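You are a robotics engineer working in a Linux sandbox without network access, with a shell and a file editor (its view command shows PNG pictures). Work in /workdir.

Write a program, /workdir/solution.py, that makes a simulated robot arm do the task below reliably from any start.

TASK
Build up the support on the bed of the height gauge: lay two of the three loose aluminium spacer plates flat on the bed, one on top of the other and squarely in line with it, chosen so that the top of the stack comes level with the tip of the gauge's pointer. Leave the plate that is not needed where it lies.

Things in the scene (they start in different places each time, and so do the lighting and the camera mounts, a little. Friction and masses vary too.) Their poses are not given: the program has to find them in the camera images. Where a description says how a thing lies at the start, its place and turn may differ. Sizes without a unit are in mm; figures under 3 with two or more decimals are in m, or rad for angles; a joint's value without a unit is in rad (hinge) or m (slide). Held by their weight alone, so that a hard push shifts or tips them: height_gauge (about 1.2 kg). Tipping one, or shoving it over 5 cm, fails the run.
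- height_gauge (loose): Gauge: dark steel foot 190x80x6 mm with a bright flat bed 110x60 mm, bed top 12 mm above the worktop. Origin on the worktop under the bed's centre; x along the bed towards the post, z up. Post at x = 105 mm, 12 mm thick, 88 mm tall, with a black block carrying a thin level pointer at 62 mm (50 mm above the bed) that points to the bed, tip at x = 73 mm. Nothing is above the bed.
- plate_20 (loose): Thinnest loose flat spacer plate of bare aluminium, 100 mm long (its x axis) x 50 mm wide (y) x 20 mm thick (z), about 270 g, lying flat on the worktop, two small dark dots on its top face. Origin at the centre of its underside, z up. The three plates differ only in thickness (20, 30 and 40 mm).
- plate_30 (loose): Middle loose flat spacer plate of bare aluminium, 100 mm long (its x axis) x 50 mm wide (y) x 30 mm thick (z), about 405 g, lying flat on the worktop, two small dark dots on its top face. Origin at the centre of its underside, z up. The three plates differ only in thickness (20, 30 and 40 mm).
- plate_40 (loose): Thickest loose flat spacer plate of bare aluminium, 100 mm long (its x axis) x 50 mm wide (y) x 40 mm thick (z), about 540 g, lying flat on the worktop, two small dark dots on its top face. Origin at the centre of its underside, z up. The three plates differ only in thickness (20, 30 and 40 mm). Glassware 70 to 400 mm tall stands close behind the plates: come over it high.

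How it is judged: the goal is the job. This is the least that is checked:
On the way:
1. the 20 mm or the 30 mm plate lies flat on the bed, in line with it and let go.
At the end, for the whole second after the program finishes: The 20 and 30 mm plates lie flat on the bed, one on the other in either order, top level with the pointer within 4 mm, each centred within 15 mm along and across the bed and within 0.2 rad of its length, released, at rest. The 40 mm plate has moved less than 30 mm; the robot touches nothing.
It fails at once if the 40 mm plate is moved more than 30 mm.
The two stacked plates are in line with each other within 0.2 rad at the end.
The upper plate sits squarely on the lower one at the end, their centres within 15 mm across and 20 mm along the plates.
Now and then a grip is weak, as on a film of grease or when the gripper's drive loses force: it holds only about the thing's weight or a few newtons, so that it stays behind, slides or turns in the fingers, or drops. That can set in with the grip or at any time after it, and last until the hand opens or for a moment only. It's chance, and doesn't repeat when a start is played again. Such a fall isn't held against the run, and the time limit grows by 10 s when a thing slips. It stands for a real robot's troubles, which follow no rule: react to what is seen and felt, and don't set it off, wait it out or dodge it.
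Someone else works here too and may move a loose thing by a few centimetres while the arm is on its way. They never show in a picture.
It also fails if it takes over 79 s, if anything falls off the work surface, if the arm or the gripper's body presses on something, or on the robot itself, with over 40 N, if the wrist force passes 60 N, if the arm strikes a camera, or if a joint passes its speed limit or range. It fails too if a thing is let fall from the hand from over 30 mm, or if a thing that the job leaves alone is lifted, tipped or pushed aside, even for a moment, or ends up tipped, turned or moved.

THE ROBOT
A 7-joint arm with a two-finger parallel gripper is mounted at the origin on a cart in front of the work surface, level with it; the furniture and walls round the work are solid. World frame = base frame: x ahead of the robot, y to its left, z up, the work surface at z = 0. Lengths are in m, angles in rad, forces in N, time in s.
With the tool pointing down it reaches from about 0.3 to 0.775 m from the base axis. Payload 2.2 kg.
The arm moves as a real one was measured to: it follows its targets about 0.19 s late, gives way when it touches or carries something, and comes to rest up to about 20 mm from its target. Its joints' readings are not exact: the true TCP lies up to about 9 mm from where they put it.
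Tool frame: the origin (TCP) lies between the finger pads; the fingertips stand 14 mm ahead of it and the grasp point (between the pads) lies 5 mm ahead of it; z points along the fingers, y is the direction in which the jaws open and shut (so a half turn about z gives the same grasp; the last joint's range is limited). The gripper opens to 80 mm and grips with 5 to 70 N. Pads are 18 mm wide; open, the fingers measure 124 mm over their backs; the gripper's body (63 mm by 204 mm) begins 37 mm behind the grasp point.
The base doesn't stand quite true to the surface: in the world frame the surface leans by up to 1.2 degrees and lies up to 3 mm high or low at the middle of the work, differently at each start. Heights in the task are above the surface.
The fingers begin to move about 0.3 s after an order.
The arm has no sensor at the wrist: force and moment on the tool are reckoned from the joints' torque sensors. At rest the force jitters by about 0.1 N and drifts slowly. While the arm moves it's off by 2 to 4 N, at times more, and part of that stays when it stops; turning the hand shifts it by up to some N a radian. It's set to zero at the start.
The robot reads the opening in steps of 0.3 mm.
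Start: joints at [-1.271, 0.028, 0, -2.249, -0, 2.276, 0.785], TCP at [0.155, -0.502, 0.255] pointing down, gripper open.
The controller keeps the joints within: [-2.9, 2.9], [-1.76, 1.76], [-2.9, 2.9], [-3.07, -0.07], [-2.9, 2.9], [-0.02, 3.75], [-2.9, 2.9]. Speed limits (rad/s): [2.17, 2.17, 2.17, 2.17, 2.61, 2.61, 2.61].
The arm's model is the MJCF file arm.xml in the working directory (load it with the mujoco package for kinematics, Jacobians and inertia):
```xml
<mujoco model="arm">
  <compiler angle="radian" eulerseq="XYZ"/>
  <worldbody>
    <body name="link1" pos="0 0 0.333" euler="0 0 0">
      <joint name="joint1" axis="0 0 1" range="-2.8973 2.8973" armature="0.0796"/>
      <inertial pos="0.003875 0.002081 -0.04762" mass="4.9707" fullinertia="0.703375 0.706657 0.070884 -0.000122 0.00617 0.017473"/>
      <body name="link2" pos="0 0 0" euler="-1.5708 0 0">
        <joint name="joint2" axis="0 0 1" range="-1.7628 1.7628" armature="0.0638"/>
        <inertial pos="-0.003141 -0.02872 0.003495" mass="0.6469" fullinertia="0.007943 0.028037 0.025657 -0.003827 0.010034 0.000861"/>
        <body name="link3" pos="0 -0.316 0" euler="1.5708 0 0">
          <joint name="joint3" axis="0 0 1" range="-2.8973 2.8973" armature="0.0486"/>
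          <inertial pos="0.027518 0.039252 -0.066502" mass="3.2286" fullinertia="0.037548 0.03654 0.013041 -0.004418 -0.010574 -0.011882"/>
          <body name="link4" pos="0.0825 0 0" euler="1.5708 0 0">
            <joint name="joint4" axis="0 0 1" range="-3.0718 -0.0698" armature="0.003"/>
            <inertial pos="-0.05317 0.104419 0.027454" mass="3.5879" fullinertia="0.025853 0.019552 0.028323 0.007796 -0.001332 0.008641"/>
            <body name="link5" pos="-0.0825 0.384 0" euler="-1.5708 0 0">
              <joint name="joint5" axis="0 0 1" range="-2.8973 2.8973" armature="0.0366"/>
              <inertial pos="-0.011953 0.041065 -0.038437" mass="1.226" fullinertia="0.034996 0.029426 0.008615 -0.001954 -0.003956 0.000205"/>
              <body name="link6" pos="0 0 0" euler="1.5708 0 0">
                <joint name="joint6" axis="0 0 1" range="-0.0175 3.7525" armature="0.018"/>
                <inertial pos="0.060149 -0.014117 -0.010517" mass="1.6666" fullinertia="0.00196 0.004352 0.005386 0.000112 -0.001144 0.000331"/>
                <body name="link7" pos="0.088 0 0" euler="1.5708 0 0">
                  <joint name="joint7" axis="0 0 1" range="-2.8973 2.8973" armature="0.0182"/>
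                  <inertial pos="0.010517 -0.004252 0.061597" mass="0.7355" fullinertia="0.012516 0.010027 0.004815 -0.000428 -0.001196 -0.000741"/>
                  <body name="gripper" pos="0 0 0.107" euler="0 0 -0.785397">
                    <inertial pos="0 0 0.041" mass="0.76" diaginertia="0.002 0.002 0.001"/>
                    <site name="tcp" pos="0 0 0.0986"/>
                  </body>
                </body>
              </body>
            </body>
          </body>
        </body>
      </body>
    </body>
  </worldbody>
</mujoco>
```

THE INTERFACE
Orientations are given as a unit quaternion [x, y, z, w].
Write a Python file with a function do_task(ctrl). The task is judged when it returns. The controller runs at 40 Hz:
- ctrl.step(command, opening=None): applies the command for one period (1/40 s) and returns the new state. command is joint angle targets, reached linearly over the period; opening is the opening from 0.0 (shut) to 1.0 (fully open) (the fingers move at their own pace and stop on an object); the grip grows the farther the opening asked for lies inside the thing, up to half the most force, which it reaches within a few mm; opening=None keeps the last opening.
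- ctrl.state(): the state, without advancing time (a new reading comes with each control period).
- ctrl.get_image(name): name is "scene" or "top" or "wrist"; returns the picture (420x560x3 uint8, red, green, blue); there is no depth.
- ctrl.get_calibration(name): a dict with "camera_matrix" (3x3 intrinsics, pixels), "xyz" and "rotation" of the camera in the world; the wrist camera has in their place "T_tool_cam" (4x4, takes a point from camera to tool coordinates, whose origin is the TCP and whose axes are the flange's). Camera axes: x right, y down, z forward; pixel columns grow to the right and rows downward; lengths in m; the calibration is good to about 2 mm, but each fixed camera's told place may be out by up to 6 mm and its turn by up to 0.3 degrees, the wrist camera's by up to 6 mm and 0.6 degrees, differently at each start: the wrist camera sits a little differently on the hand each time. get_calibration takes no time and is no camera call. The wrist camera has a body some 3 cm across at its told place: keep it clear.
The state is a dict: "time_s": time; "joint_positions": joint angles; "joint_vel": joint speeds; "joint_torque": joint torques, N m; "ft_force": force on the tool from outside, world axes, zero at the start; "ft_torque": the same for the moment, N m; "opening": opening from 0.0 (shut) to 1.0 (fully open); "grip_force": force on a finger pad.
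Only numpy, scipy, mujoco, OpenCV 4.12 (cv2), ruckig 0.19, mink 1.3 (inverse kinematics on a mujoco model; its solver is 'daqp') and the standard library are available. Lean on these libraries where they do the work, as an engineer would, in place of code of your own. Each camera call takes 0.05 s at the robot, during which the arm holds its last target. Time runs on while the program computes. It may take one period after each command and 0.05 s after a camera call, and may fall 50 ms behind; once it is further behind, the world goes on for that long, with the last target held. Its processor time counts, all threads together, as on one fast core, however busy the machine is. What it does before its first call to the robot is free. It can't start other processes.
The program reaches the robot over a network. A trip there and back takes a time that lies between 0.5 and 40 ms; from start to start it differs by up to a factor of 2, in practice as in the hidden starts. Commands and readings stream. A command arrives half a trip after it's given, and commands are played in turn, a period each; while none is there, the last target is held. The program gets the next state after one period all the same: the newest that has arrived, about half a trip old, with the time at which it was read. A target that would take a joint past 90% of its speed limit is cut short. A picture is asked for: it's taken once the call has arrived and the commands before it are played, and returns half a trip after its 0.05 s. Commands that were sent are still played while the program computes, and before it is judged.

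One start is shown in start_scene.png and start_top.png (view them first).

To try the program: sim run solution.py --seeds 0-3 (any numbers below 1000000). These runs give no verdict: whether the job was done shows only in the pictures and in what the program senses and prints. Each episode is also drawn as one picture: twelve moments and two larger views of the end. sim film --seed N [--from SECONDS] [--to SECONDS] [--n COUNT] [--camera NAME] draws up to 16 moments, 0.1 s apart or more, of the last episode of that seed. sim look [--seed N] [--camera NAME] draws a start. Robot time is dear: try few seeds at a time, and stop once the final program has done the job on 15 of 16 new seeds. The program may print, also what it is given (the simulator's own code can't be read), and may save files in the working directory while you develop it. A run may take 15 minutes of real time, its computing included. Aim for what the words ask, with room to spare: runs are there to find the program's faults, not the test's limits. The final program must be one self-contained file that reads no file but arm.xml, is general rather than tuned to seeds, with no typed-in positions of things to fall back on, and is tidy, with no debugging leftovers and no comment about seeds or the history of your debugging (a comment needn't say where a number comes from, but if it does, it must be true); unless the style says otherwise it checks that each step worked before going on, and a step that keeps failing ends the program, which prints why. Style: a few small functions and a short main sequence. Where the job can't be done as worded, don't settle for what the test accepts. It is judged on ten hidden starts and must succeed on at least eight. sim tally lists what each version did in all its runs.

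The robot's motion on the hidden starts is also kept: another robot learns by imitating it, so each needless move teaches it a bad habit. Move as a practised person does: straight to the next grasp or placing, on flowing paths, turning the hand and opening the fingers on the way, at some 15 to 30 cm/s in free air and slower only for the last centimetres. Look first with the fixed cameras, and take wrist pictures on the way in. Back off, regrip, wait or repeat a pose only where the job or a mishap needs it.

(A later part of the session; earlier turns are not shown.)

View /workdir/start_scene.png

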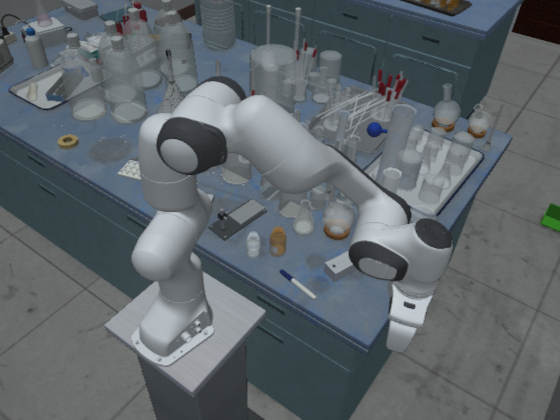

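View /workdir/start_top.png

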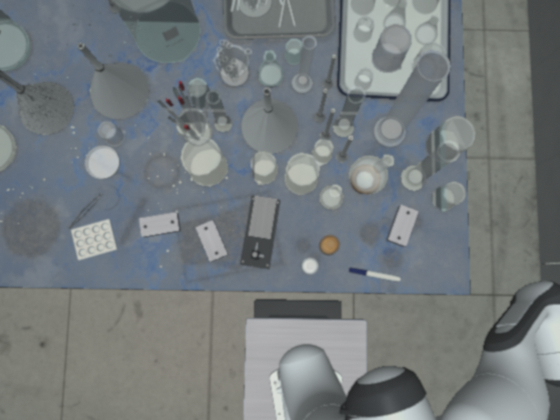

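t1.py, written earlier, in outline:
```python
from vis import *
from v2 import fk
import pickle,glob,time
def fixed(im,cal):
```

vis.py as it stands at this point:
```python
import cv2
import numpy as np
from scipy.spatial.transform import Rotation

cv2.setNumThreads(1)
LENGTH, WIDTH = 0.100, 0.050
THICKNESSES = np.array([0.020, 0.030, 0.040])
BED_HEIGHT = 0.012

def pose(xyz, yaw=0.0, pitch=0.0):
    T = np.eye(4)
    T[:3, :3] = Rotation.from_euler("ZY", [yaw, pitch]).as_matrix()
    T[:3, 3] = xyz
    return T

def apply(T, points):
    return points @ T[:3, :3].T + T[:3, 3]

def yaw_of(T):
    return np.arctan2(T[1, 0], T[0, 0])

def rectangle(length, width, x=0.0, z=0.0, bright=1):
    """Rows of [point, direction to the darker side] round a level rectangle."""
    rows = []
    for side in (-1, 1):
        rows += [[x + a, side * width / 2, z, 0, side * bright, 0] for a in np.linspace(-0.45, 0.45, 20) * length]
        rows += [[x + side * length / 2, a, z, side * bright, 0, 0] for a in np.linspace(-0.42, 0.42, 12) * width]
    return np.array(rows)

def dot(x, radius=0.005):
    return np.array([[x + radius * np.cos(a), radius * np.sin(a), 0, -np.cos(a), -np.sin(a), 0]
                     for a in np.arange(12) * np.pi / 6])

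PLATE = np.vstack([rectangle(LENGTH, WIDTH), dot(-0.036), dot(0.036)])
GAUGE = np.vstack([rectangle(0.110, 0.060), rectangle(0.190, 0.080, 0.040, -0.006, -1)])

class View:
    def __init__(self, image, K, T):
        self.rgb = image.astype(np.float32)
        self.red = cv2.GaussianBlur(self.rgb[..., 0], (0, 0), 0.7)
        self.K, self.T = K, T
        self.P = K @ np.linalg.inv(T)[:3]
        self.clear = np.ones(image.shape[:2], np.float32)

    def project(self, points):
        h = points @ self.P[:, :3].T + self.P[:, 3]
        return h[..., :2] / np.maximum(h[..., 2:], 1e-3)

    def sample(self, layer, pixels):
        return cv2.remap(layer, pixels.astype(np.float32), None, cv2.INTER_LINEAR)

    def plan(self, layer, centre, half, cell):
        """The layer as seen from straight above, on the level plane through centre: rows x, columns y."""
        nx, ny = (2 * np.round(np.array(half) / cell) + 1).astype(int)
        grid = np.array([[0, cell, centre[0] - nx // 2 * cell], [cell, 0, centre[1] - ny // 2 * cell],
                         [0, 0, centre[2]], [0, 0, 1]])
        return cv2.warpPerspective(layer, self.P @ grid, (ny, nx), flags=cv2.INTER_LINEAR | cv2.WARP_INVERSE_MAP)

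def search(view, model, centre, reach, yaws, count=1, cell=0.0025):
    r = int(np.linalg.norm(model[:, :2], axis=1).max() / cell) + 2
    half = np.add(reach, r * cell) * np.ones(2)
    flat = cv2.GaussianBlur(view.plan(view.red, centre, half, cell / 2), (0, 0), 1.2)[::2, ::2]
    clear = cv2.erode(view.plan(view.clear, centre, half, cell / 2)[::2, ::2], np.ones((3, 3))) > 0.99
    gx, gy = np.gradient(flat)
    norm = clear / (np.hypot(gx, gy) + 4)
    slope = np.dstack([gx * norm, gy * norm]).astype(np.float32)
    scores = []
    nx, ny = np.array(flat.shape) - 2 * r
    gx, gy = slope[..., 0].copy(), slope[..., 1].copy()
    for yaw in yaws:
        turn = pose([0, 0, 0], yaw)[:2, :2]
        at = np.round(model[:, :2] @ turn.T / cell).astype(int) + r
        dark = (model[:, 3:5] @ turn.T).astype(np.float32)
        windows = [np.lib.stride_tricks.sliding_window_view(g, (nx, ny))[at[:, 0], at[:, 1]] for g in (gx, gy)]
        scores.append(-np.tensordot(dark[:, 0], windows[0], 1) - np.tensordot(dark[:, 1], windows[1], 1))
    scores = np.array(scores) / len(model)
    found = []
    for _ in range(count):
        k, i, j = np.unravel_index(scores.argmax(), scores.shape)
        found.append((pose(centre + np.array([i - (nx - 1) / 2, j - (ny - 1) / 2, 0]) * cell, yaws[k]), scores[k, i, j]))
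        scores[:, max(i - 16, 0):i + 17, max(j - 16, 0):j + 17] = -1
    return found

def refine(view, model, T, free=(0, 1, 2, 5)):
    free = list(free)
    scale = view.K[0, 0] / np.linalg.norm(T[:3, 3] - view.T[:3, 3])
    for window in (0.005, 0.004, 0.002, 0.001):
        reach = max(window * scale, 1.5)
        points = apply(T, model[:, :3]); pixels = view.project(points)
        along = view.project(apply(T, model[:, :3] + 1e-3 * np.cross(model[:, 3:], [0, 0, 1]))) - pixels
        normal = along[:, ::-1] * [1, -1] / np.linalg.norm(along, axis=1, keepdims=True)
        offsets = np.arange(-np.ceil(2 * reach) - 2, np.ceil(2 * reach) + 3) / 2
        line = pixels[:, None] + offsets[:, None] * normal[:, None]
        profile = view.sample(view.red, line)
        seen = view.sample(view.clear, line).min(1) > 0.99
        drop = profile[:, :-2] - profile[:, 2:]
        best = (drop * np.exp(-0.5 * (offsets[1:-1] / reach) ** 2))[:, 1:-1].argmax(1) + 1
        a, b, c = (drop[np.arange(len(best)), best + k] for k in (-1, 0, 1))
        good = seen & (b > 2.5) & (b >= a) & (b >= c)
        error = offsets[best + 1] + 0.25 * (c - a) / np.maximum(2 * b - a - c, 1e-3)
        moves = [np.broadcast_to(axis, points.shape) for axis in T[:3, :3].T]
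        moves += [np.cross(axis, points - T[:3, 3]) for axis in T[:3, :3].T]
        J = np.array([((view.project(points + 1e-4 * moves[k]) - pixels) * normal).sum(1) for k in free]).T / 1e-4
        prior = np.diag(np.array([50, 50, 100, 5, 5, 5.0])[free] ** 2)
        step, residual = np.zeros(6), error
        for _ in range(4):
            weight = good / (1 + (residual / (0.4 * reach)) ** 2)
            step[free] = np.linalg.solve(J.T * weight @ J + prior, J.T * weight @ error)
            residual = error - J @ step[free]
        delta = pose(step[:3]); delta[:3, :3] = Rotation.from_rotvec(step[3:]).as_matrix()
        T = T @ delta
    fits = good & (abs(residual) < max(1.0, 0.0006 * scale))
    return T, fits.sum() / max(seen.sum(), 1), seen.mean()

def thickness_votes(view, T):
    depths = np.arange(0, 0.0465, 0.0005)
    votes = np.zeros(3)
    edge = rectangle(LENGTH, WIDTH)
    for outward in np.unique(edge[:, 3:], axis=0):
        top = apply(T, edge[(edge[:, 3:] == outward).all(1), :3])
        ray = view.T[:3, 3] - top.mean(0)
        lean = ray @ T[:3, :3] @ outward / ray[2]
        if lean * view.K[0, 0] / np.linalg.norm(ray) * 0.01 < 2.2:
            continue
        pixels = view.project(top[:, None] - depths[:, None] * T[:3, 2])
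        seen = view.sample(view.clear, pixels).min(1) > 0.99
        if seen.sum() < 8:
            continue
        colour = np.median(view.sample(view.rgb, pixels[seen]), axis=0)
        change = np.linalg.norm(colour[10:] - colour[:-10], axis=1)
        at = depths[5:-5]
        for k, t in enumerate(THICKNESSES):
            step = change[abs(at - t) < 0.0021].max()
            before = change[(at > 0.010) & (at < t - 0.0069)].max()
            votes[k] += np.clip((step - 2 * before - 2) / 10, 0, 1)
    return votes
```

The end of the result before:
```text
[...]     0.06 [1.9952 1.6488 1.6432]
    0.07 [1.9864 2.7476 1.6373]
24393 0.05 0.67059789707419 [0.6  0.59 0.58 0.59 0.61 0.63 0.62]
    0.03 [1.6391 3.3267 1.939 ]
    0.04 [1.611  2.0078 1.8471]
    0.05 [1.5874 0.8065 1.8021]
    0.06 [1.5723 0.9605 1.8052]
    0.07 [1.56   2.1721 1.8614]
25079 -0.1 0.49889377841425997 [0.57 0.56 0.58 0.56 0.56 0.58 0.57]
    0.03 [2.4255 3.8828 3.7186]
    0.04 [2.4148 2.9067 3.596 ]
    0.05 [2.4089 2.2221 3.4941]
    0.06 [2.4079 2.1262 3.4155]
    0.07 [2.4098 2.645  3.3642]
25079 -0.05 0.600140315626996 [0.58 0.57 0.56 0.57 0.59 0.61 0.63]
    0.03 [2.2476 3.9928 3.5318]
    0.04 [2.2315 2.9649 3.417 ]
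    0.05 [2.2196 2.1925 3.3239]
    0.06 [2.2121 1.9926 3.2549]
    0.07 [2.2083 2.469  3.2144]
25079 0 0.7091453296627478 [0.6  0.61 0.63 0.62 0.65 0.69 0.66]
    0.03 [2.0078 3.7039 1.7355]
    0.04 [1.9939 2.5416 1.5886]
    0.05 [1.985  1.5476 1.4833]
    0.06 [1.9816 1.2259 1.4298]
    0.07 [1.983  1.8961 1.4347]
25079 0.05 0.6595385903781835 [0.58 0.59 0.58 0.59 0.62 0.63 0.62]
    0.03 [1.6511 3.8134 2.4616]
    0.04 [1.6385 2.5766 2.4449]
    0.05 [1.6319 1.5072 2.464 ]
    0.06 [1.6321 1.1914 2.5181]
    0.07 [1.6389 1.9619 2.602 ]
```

```bash
cd /workdir; python - <<'E'
s=open("vis.py").read()
a=s.index("        best = (drop");b=s.index("        error = offsets")
s=s[:a]+'''        a, b, c = drop[:, :-2], drop[:, 1:-1], drop[:, 2:]
        peaks = b * (b >= a) * (b >= c) * (b > 2.5)
        best = (peaks * np.exp(-0.5 * (offsets[2:-2] / reach) ** 2)).argmax(1)
        a, b, c, peak = (v[np.arange(len(best)), best] for v in (a, b, c, peaks))
        good = seen & (peak > 0)
'''+s[b:].replace("offsets[best + 1]","offsets[best + 2]")
s=s.replace("0.040, -0.006","0.039, -0.006")
open("vis.py","w").write(s)
E
OMP_NUM_THREADS=1 python t2.py | grep -A3 " 0 0"
cat > arm.py <<'E'
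import mink, mujoco
from collections import deque
from ruckig import InputParameter, OutputParameter, Ruckig
DT=0.025
LAG = np.array([0.15, 0.20, 0.18, 0.21, 0.18, 0.18, 0.17])
FRICTION = np.array([0.014, 0.020, 0.014, 0.018, 0.018, 0.021, 0.021])
DOWN=np.diag([1.,-1,-1,1])
class Arm:
    def __init__(self, ctrl):
        model = mujoco.MjModel.from_xml_path("arm.xml")
        self.ctrl, self.state = ctrl, ctrl.state()
        self.q=self.state["joint_positions"]
        self.plan, self.real = mink.Configuration(model, self.q), mink.Configuration(model, self.q)
        self.tasks = [mink.FrameTask("tcp", "site", 1.0, 1.0), mink.PostureTask(model, [0, 0, 0.05, 0, 0, 0, 0])]
        self.tasks[1].set_target(np.zeros(7))
        self.otg, self.now, self.next = Ruckig(5, DT), InputParameter(5), OutputParameter(5)
        T=self.tool()
        self.now.current_position=[*T[:3,3],yaw_of(T),0]
        self.now.max_acceleration=[.7,.7,.7,3,3];self.now.max_jerk=[4,4,4,15,15]
        self.past=deque([self.q]*3,3); self.trim=np.zeros(7); self.slack=np.zeros(7); self.log=[]
    def tool(self,q=None):
        self.real.update(self.state["joint_positions"] if q is None else q)
        return self.real.get_transform_frame_to_world("tcp","site").as_matrix()
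    def step(self,goal,speed,opening=None):
        self.now.target_position=list(goal);self.now.max_velocity=[speed]*3+[1.3,1.]
        r=self.otg.update(self.now,self.next);self.next.pass_to_input(self.now);p=self.now.current_position
        self.tasks[0].set_target(mink.SE3.from_matrix(pose(p[:3],p[3],p[4])@DOWN))
        for _ in range(2): self.plan.integrate_inplace(mink.solve_ik(self.plan,self.tasks,DT,"daqp",1e-6),DT)
        q=self.plan.q.copy();dq=q-self.past[-1];self.past.append(q)
        error=self.past[0]-self.state["joint_positions"]
        self.slack=np.clip(self.slack+8*dq,-FRICTION,FRICTION)
        self.trim=np.clip(self.trim+2.5*DT*np.clip(error,-.01,.01),-.06,.06)
        c=q+LAG*dq/DT+self.slack+self.trim+0.8*error
        self.state=self.ctrl.step(c,opening);self.log.append((p,q,c,self.state))
        return int(r)==1
E
cat > probe_main.py <<'E'
import pickle
def do_task(ctrl):
    cal={n:ctrl.get_calibration(n) for n in("top","scene","wrist")}
    arm=Arm(ctrl);pics=[]
    def pic(n):
        im=ctrl.get_image(n); b=ctrl.state(); pics.append((n,im,arm.state,b,len(arm.log)));arm.state=b
        c=cal[n]
        if n=="wrist": return View(im,c['camera_matrix'],arm.tool()@c['T_tool_cam'])
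        T=pose(c['xyz']);T[:3,:3]=Rotation.from_quat(c['rotation']).as_matrix();return View(im,c['camera_matrix'],T)
    v=pic("top");pic("scene")
    T=search(v,PLATE,[.42,-.25,.03],[.1,.12],np.arange(-16,16)*np.pi/32)[0][0]
    for z in (.2,.12):
        k=0
        while not arm.step([T[0,3]-(.05 if z>.15 else 0),T[1,3],z,yaw_of(T),0],.22):
            k+=1
            if k%12==0: pic("wrist")
        for _ in range(20): arm.step(arm.now.current_position,.2)
        v=pic("wrist");T,q,_=refine(v,PLATE,search(v,PLATE,T[:3,3],.04,yaw_of(T)+np.arange(-4,5)*.08)[0][0]);print(T[:3,3],yaw_of(T),q)
    f0=arm.state["ft_force"]
    g=[*T[:2,3],T[2,3]-.012,yaw_of(T),0]
    for k in range(130):
        arm.step(g,.04);f=arm.state["ft_force"]-f0
        if k%6==0: print(k,arm.tool()[:3,3].round(4),np.round(arm.now.current_position[:3],4),f.round(1))
        if np.linalg.norm(f)>7: print("contact",f,arm.tool()[:3,3]);break
    pic("wrist");pic("scene")
    for k in range(40): arm.step([*g[:2],.15,*g[3:]],.2)
    pic("top")
    pickle.dump((cal,arm.log,pics),open("data/probe_%d.pkl"%(cal["top"]["xyz"][0]*1e5),"wb"))
E
cat vis.py arm.py probe_main.py > probe.py; sim run probe.py --seeds 2,15
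```

```text
24393 0 0.8923266716258464 [0.76 0.74 0.73 0.77 0.81 0.81 0.77]
    0.03 [2.0721 3.1839 1.8095]
    0.04 [2.0538 1.971  1.6182]
    0.05 [2.0374 1.1868 1.4761]
--
25079 0 0.9423129148262532 [0.77 0.8  0.8  0.81 0.86 0.88 0.84]
    0.03 [1.9303 3.7203 1.6424]
    0.04 [1.9164 2.5461 1.5027]
    0.05 [1.9077 1.5227 1.4086]
seed 2: ran (8.37 s, 0.17 s of it while the program computed)
  peaks (forces smoothed over 0.04 s; joint_speed as a share of its limit): {'wrist_N': 7.94, 'joint_speed': 0.36}
  printed:
    [ 0.43350666 -0.22858521  0.02578682] -0.841867927131246 1.0
    [ 0.43309243 -0.2265004   0.02650327] -0.8427996415195124 0.9772727272727273
    0 [ 0.4335 -0.2284  0.1182] [ 0.4335 -0.2286  0.12  ] [0.2 0.1 0.2]
    6 [ 0.4335 -0.2284  0.1182] [ 0.4335 -0.2285  0.117 ] [0.4 0.5 0.4]
    12 [ 0.4327 -0.228   0.1167] [ 0.4335 -0.2284  0.111 ] [0.4 0.  0.7]
    18 [ 0.4317 -0.2275  0.1094] [ 0.4334 -0.2282  0.105 ] [ 0.1  0.9 -0.2]
    24 [ 0.431  -0.2271  0.0992] [ 0.4334 -0.2281  0.099 ] [-0.8  0.7 -0.4]
    30 [ 0.4306 -0.2269  0.0924] [ 0.4334 -0.228   0.093 ] [-0.6  0.8 -1.1]
    36 [ 0.4311 -0.2272  0.0891] [ 0.4334 -0.2279  0.087 ] [-1.4  0.7  0.2]
    42 [ 0.4311 -0.2272  0.0842] [ 0.4333 -0.2278  0.081 ] [-1.6  1.1  0.9]
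    48 [ 0.4303 -0.2267  0.0766] [ 0.4333 -0.2277  0.075 ] [-1.5  0.7  0.1]
    54 [ 0.4306 -0.2266  0.0694] [ 0.4333 -0.2276  0.069 ] [-1.   0.8  0.6]
    contact [-15.88643704  -2.32312934  23.38794248] [ 0.43083734 -0.22670602  0.06849651]
seed 15: ran (8.94 s, 0.25 s of it while the program computed)
  peaks (forces smoothed over 0.04 s; joint_speed as a share of its limit): {'wrist_N': 12.2, 'joint_speed': 0.47}
  printed:
    [ 0.37407027 -0.1810787   0.03873057] 0.24233662620852384 1.0
    [ 0.37455027 -0.18007847  0.03899297] 0.24285879809102953 1.0
    0 [ 0.375  -0.1812  0.1186] [ 0.3741 -0.1811  0.12  ] [0.4 0.  0.1]
    6 [ 0.3751 -0.1812  0.1186] [ 0.3741 -0.181   0.117 ] [ 0.2  0.2 -0.1]
    12 [ 0.3741 -0.1808  0.1166] [ 0.3741 -0.181   0.111 ] [0.4 0.6 1.5]
    18 [ 0.3729 -0.1802  0.1084] [ 0.3742 -0.1809  0.105 ] [0.8 0.2 2. ]
    24 [ 0.3721 -0.1798  0.0985] [ 0.3742 -0.1808  0.099 ] [1.2 0.1 0.3]
    30 [ 0.3717 -0.1796  0.0923] [ 0.3742 -0.1808  0.093 ] [0.3 0.1 0.3]
    36 [ 0.3723 -0.1799  0.0889] [ 0.3742 -0.1807  0.087 ] [-0.2  1.2  1.2]
    42 [ 0.3721 -0.1797  0.0837] [ 0.3743 -0.1807  0.081 ] [0.3 1.1 1.4]
    48 [ 0.3716 -0.1791  0.0764] [ 0.3743 -0.1806  0.075 ] [-0.4 -0.1  1.2]
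    54 [ 0.3725 -0.1794  0.0696] [ 0.3743 -0.1805  0.069 ] [0.3 0.7 0.5]
    60 [ 0.3738 -0.1801  0.0641] [ 0.3744 -0.1805  0.063 ] [0.1 1.1 1.3]
    contact [-5.90331952  0.22945699 55.9576137 ] [ 0.3739881  -0.1801684   0.06042643]
seed 2 drawn, picture: /workdir/pics/film_28_2.png
seed 15 drawn, picture: /workdir/pics/film_28_15.png
2 run
```

```bash
cd /workdir; cat > t3.py <<'E'
from t1 import *
F=sorted(glob.glob("data/start*"))
out=[]
for f in [F[i] for i in (0,9,13,14,18,8)]:
    d=pickle.load(open(f,"rb"));v=fixed(d['top'],d['top_cal'])
    o=v.plan(v.rgb,[.45,.08,.03],[.22,.56],.002)[::-1,::-1]
    med=np.median(o.reshape(-1,3),0);print(med)
    n=o/med
    br=n[...,0];ch=np.log(n[...,2]/n[...,0])
    out.append(np.hstack([o,np.dstack([(br-.6)*200]*3),np.dstack([ch*400+160]*3)]))
cv2.imwrite("a.png",np.clip(np.vstack(out),0,255)[...,::-1])
out=[]
for f in sorted(glob.glob("data/probe*")):
    cal,log,pics=pickle.load(open(f,"rb"))
    w=[p[1] for p in pics if p[0]=="wrist"][-5:]+[p[1] for p in pics if p[0]=="scene"][-1:]
    out+=[np.hstack(w[:3]),np.hstack(w[3:])]
cv2.imwrite("b.png",np.vstack(out)[...,::-1])
E
python t3.py
```

View /workdir/a.png

View /workdir/b.png

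```text
[108.0312 118.4229 129.7539]
[101.     110.1875 121.3809]
[ 90.5625 101.3428 114.5469]
[ 93.2344 103.     115.3223]
[ 96.3135 104.5    114.6875]
[108.1758 119.     133.    ]
[ WARN:0@3.191] global loadsave.cpp:1063 imwrite_ Unsupported depth image for selected encoder is fallbacked to CV_8U.
```

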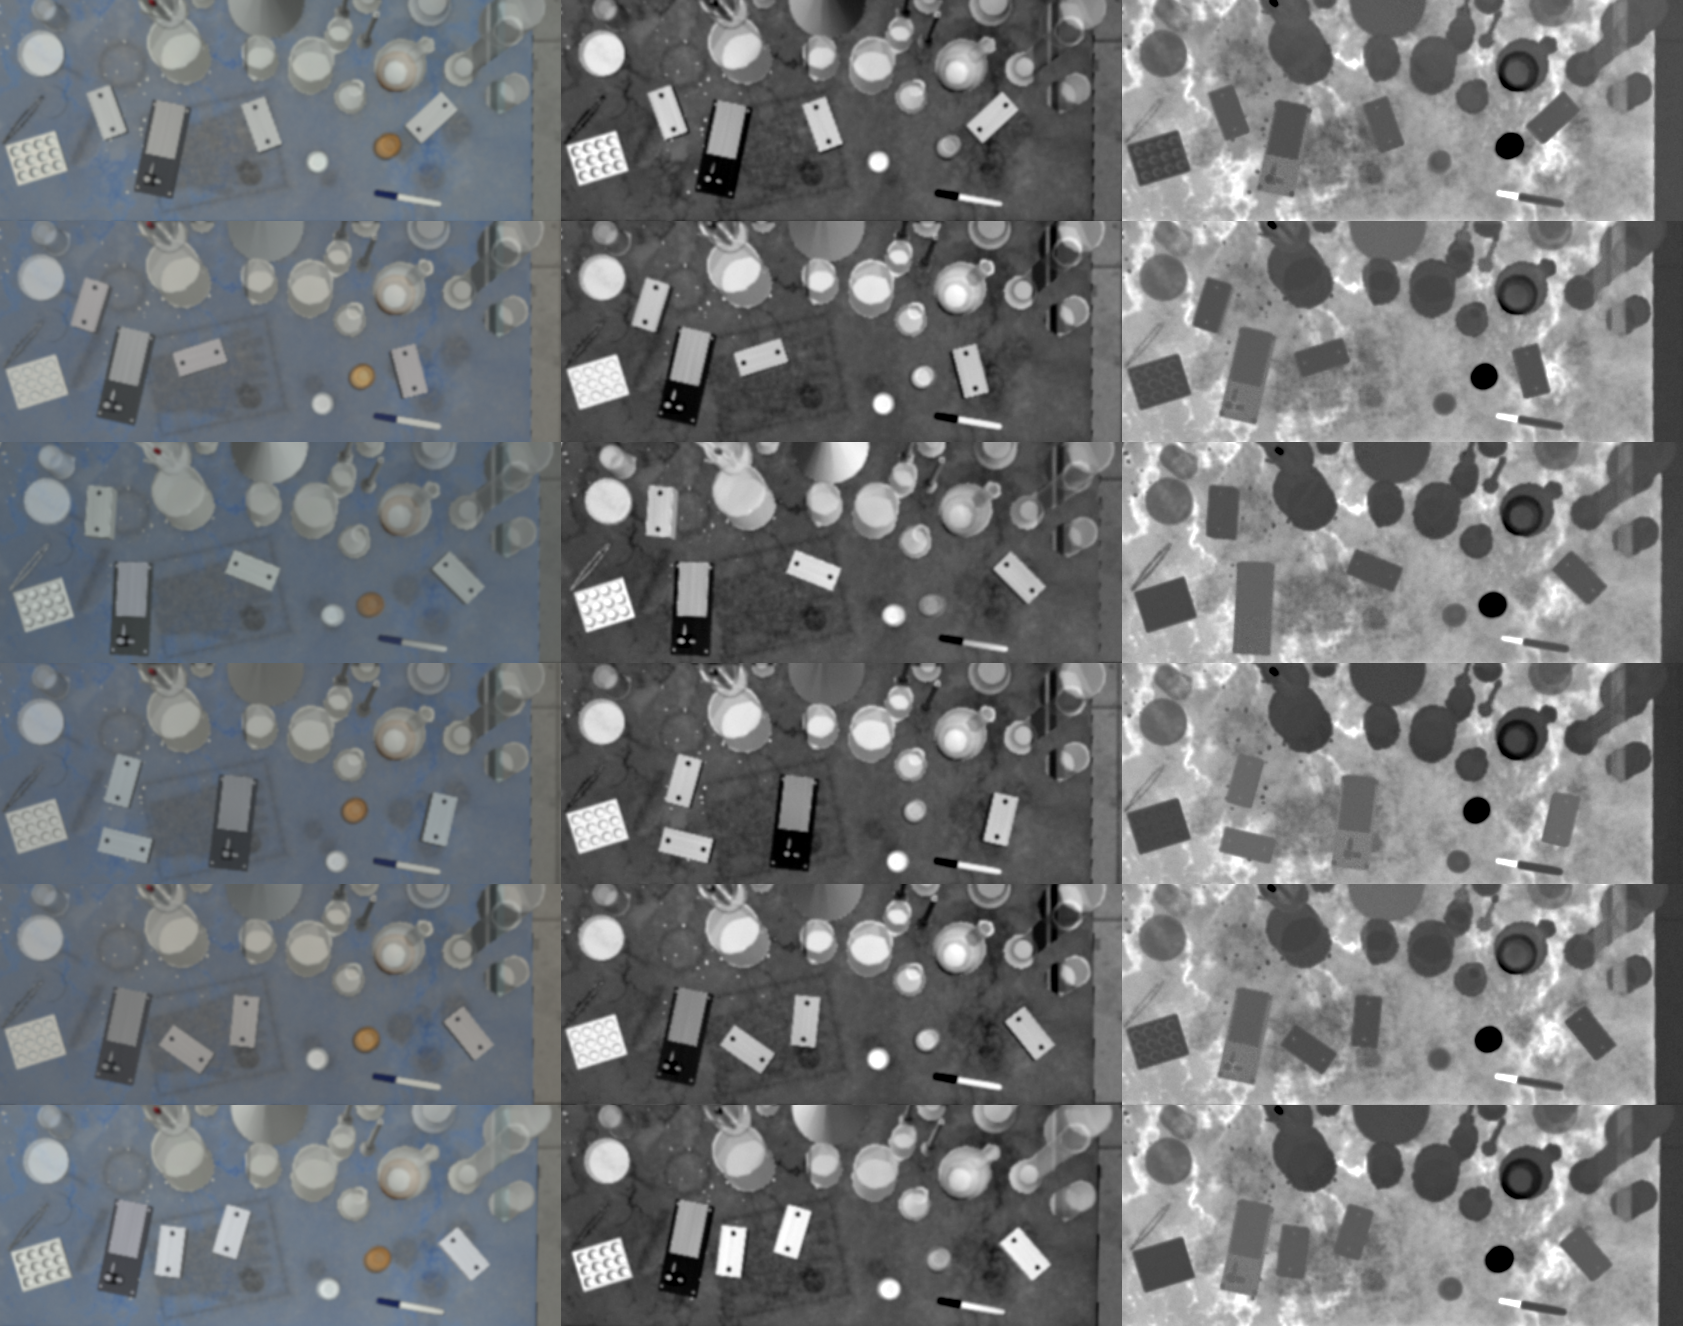

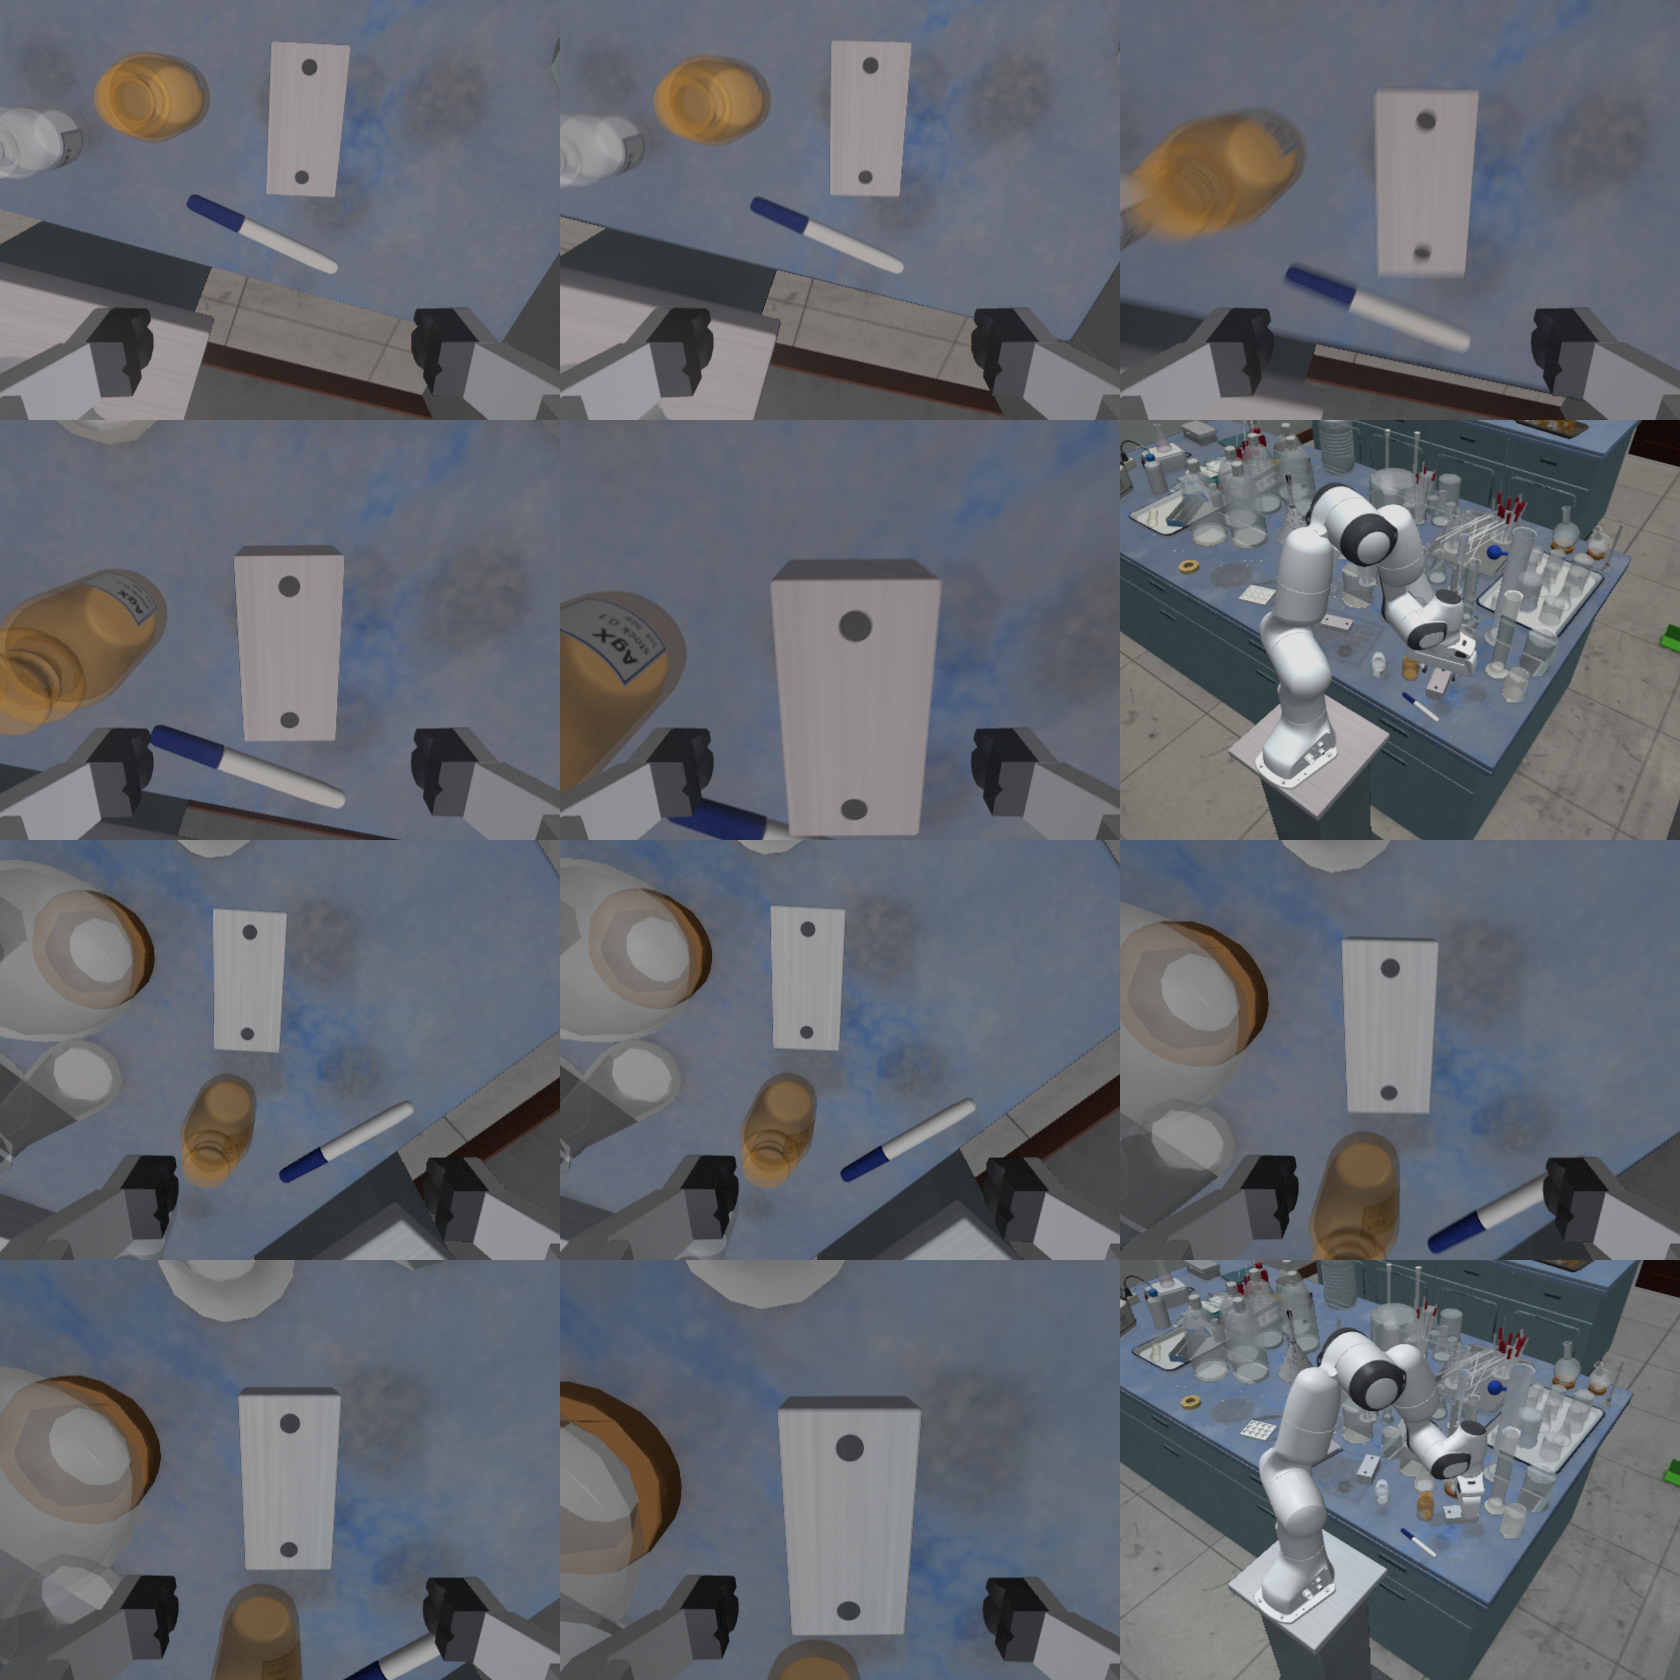

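```bash
cd /workdir; cat > t4.py <<'E'
from t1 import *
F=sorted(glob.glob("data/start*"))
out=[];C=np.array([.46,.0,0]);H=[.22,.64];cell=.0025
for f in F:
    d=pickle.load(open(f,"rb"));v=fixed(d['top'],d['top_cal'])
    o=v.plan(v.rgb,C,H,cell)
    med=np.median(o[:100].reshape(-1,3),0)
    n=np.log(cv2.GaussianBlur(v.rgb,(0,0),.6)/med+1e-3)
    feat=(2*n[...,0]-n[...,2]).astype(np.float32)
    m=np.minimum(v.plan(feat,C+[0,0,.035],H,cell),v.plan(feat,C+[0,0,.085],H,cell))>.2
    m=cv2.morphologyEx(m.astype(np.uint8),cv2.MORPH_OPEN,cv2.getStructuringElement(cv2.MORPH_ELLIPSE,(9,9)))
    k,lab,st,ce=cv2.connectedComponentsWithStats(m);dist=cv2.distanceTransform(m,cv2.DIST_L2,5)*cell
    br=v.plan(n[...,2].astype(np.float32),C+[0,0,.035],H,cell)
    s=""
    for i in np.argsort(-ce[:,0]):
        if i and dist[lab==i].max()>.026 and ce[i][1]*cell+.24<.62: s+=" (%.2f %.2f r%d %.2f %.2f)"%(ce[i][1]*cell+.24,ce[i][0]*cell-.64,dist[lab==i].max()*1e3,*np.percentile(br[(lab==i)&(dist>.006)],[15,50]))
    print(s)
    o=v.plan(v.rgb,C+[0,0,.035],H,cell).astype(np.uint8)
    cv2.drawContours(o,cv2.findContours(m,cv2.RETR_LIST,cv2.CHAIN_APPROX_NONE)[0],-1,(255,0,0),1)
    out.append(o[::-1,::-1])
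cv2.imwrite("a.png",np.vstack([np.hstack(out[i:i+3]) for i in range(0,24,3)])[...,::-1])
E
python t4.py
```

View /workdir/a.png

```text
 (0.35 0.56 r39 0.23 0.33) (0.56 0.55 r34 0.40 0.41) (0.57 0.28 r50 -0.08 0.19) (0.60 0.13 r35 -0.02 0.12) (0.42 0.12 r26 0.30 0.31) (0.55 0.01 r45 0.01 0.23) (0.47 -0.06 r27 0.15 0.25) (0.54 -0.16 r44 0.01 0.15) (0.52 -0.53 r30 -0.18 -0.15) (0.31 -0.53 r30 -0.17 -0.15)
 (0.34 0.54 r38 0.24 0.30) (0.55 0.54 r32 0.36 0.37) (0.56 0.27 r50 -0.11 0.13) (0.40 0.19 r27 0.13 0.15) (0.61 0.10 r45 -0.13 -0.10) (0.40 0.08 r28 0.28 0.32) (0.54 0.00 r44 -0.08 0.19) (0.47 -0.06 r26 0.09 0.19) (0.53 -0.16 r43 -0.07 0.03)
 (0.34 0.56 r39 0.28 0.32) (0.55 0.55 r34 0.38 0.39) (0.57 0.29 r51 -0.08 0.15) (0.41 0.12 r28 0.12 0.13) (0.60 0.10 r39 -0.14 -0.07) (0.54 0.01 r44 -0.06 0.19) (0.47 -0.05 r28 0.12 0.20) (0.53 -0.15 r44 -0.06 0.06) (0.48 -0.48 r49 -0.21 -0.17)
 (0.35 0.55 r38 0.26 0.33) (0.55 0.55 r33 0.38 0.39) (0.57 0.28 r51 -0.08 0.13) (0.41 0.18 r26 0.21 0.22) (0.61 0.11 r64 -0.08 -0.02) (0.54 0.01 r43 -0.04 0.18) (0.47 -0.05 r27 0.11 0.20) (0.53 -0.15 r43 -0.04 0.07) (0.51 -0.52 r30 -0.25 -0.23)
 (0.35 0.55 r38 0.35 0.38) (0.55 0.54 r34 0.41 0.42) (0.56 0.28 r50 -0.01 0.24) (0.42 0.18 r27 0.42 0.47) (0.60 0.10 r32 -0.01 0.01) (0.54 0.01 r45 0.00 0.27) (0.47 -0.06 r28 0.20 0.27) (0.53 -0.16 r44 0.05 0.18) (0.48 -0.49 r76 -0.16 -0.09)
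 (0.34 0.55 r37 0.28 0.33) (0.54 0.55 r34 0.38 0.39) (0.58 0.29 r51 -0.01 0.16) (0.61 0.11 r54 -0.00 0.07) (0.54 0.01 r44 0.00 0.20) (0.47 -0.05 r26 0.13 0.21) (0.53 -0.15 r44 -0.03 0.09) (0.48 -0.49 r46 -0.21 -0.17)
 (0.35 0.56 r38 0.30 0.33) (0.55 0.55 r34 0.38 0.39) (0.57 0.28 r51 0.00 0.21) (0.61 0.11 r51 -0.02 0.02) (0.55 0.01 r44 0.01 0.26) (0.47 -0.05 r27 0.18 0.27) (0.53 -0.15 r44 0.01 0.14) (0.48 -0.49 r47 -0.15 -0.09)
 (0.34 0.55 r38 0.24 0.34) (0.54 0.54 r34 0.41 0.42) (0.55 0.28 r51 -0.05 0.19) (0.38 0.16 r26 0.27 0.32) (0.53 0.12 r30 -0.03 0.22) (0.54 0.01 r44 -0.03 0.21) (0.46 -0.06 r28 0.16 0.23) (0.52 -0.16 r45 0.00 0.13) (0.48 -0.49 r60 -0.18 -0.13)
 (0.35 0.55 r38 0.21 0.33) (0.55 0.54 r34 0.39 0.39) (0.58 0.28 r52 -0.05 0.15) (0.41 0.18 r26 0.39 0.45) (0.61 0.12 r48 -0.17 0.09) (0.54 0.00 r45 0.03 0.20) (0.47 -0.06 r28 0.16 0.23) (0.53 -0.16 r45 0.01 0.16) (0.50 -0.50 r72 -0.22 -0.17)
 (0.35 0.55 r39 0.35 0.37) (0.55 0.55 r34 0.39 0.40) (0.56 0.28 r52 0.01 0.23) (0.61 0.11 r51 0.02 0.10) (0.54 0.01 r44 0.02 0.25) (0.47 -0.06 r27 0.19 0.27) (0.53 -0.16 r45 0.09 0.23) (0.48 -0.49 r80 -0.15 -0.09)
 (0.34 0.54 r39 0.34 0.37) (0.54 0.54 r34 0.40 0.41) (0.56 0.27 r52 -0.03 0.23) (0.37 0.22 r26 0.26 0.27) (0.60 0.09 r36 -0.06 -0.01) (0.54 0.00 r44 -0.02 0.25) (0.46 -0.06 r27 0.17 0.26) (0.53 -0.17 r44 0.01 0.15) (0.48 -0.51 r74 -0.15 -0.09)
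 (0.35 0.55 r39 0.29 0.34) (0.55 0.54 r34 0.40 0.41) (0.57 0.28 r52 -0.07 0.17) (0.61 0.11 r68 -0.10 -0.05) (0.54 0.00 r45 -0.04 0.20) (0.47 -0.06 r28 0.12 0.24) (0.53 -0.16 r45 -0.04 0.09) (0.48 -0.50 r80 -0.22 -0.16)
 (0.35 0.55 r39 0.35 0.38) (0.55 0.54 r34 0.40 0.41) (0.57 0.28 r52 -0.02 0.23) (0.42 0.13 r28 0.16 0.17) (0.61 0.11 r34 -0.06 -0.03) (0.55 0.01 r45 0.00 0.25) (0.47 -0.06 r28 0.19 0.27) (0.54 -0.16 r45 0.07 0.21) (0.47 -0.50 r94 -0.16 -0.10)
 (0.34 0.54 r39 0.29 0.37) (0.54 0.54 r36 0.38 0.39) (0.59 0.28 r51 0.12 0.24) (0.60 0.09 r47 0.11 0.26) (0.54 -0.00 r44 0.05 0.23) (0.47 -0.07 r28 0.15 0.20) (0.53 -0.17 r45 -0.03 0.08) (0.54 -0.49 r48 -0.21 -0.17) (0.32 -0.54 r43 -0.22 -0.19)
 (0.34 0.55 r39 0.29 0.34) (0.55 0.55 r34 0.39 0.40) (0.56 0.28 r52 -0.03 0.21) (0.39 0.17 r26 0.11 0.12) (0.61 0.11 r46 -0.16 -0.13) (0.54 0.01 r45 -0.02 0.24) (0.46 -0.06 r28 0.15 0.25) (0.53 -0.16 r45 -0.01 0.12) (0.47 -0.49 r78 -0.19 -0.12)
 (0.35 0.55 r39 0.26 0.30) (0.55 0.54 r34 0.35 0.36) (0.58 0.28 r51 -0.01 0.16) (0.61 0.11 r53 -0.04 0.01) (0.54 0.01 r44 0.00 0.21) (0.47 -0.06 r27 0.14 0.22) (0.53 -0.16 r44 -0.01 0.09) (0.41 -0.49 r39 -0.19 -0.15)
 (0.35 0.55 r39 0.34 0.37) (0.55 0.54 r34 0.41 0.41) (0.57 0.27 r52 -0.01 0.23) (0.61 0.11 r69 0.01 0.06) (0.54 0.00 r45 0.03 0.28) (0.47 -0.06 r28 0.19 0.29) (0.53 -0.16 r45 0.06 0.20) (0.47 -0.50 r99 -0.16 -0.09)
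 (0.36 0.55 r39 0.32 0.35) (0.56 0.55 r34 0.39 0.39) (0.57 0.28 r51 0.03 0.24) (0.41 0.17 r27 0.19 0.20) (0.62 0.11 r50 0.01 0.03) (0.55 0.01 r44 0.05 0.27) (0.48 -0.06 r28 0.20 0.28) (0.54 -0.16 r44 0.06 0.17) (0.41 -0.49 r40 -0.13 -0.09)
 (0.35 0.56 r39 0.34 0.36) (0.56 0.55 r34 0.38 0.39) (0.57 0.28 r52 0.00 0.23) (0.60 0.10 r37 0.02 0.09) (0.55 0.01 r45 -0.00 0.26) (0.48 -0.05 r28 0.18 0.25) (0.54 -0.16 r44 0.04 0.20) (0.47 -0.50 r96 -0.15 -0.09)
 (0.35 0.55 r39 0.26 0.34) (0.56 0.54 r35 0.40 0.42) (0.58 0.28 r52 -0.06 0.17) (0.41 0.21 r26 0.43 0.49) (0.61 0.11 r49 -0.10 0.00) (0.55 0.00 r45 -0.00 0.19) (0.47 -0.06 r27 0.14 0.21) (0.53 -0.16 r45 -0.01 0.10) (0.51 -0.49 r30 -0.25 -0.21) (0.30 -0.52 r33 -0.24 -0.22)
 (0.35 0.55 r39 0.35 0.38) (0.55 0.54 r34 0.41 0.41) (0.56 0.28 r52 -0.01 0.24) (0.42 0.17 r26 0.13 0.14) (0.61 0.11 r48 0.01 0.06) (0.54 0.01 r45 0.02 0.28) (0.46 -0.05 r28 0.19 0.29) (0.53 -0.16 r45 0.09 0.23) (0.35 -0.24 r26 0.37 0.38) (0.47 -0.49 r80 -0.16 -0.09)
 (0.35 0.55 r39 0.36 0.38) (0.55 0.54 r34 0.40 0.41) (0.57 0.28 r52 -0.03 0.22) (0.41 0.12 r28 0.15 0.16) (0.61 0.11 r69 -0.01 0.08) (0.54 0.00 r45 -0.02 0.24) (0.47 -0.06 r28 0.17 0.27) (0.53 -0.16 r45 0.04 0.21) (0.48 -0.49 r81 -0.16 -0.09)
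 (0.34 0.55 r39 0.34 0.37) (0.55 0.54 r34 0.40 0.41) (0.56 0.28 r52 0.01 0.24) (0.58 0.13 r31 0.00 0.07) (0.42 0.11 r26 0.31 0.32) (0.54 0.00 r44 0.04 0.26) (0.47 -0.06 r27 0.19 0.27) (0.53 -0.16 r45 0.08 0.18) (0.48 -0.50 r49 -0.13 -0.08)
 (0.34 0.55 r39 0.37 0.39) (0.55 0.54 r34 0.41 0.42) (0.56 0.28 r51 -0.01 0.24) (0.61 0.11 r69 0.04 0.09) (0.54 0.00 r44 0.02 0.29) (0.47 -0.06 r28 0.20 0.29) (0.53 -0.16 r44 0.10 0.25) (0.47 -0.49 r94 -0.15 -0.09)
```

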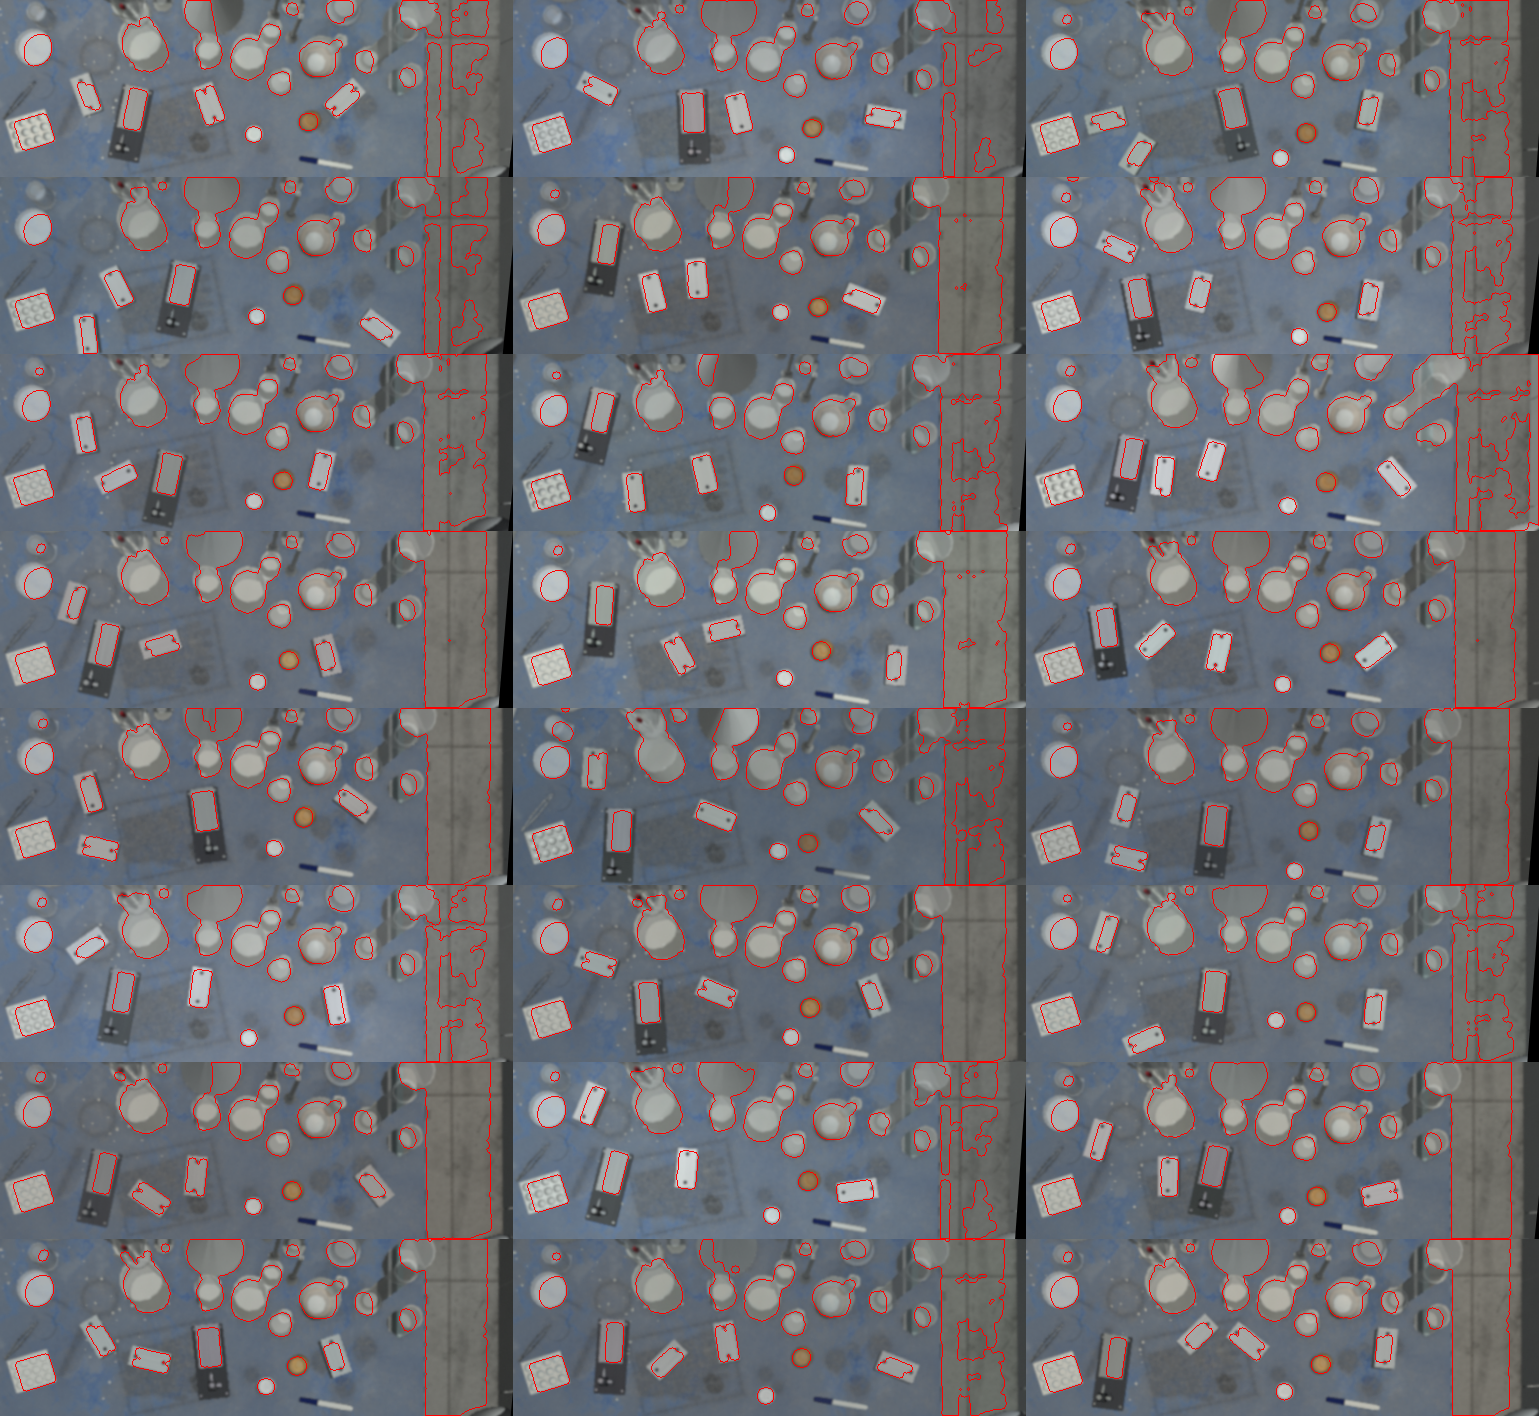

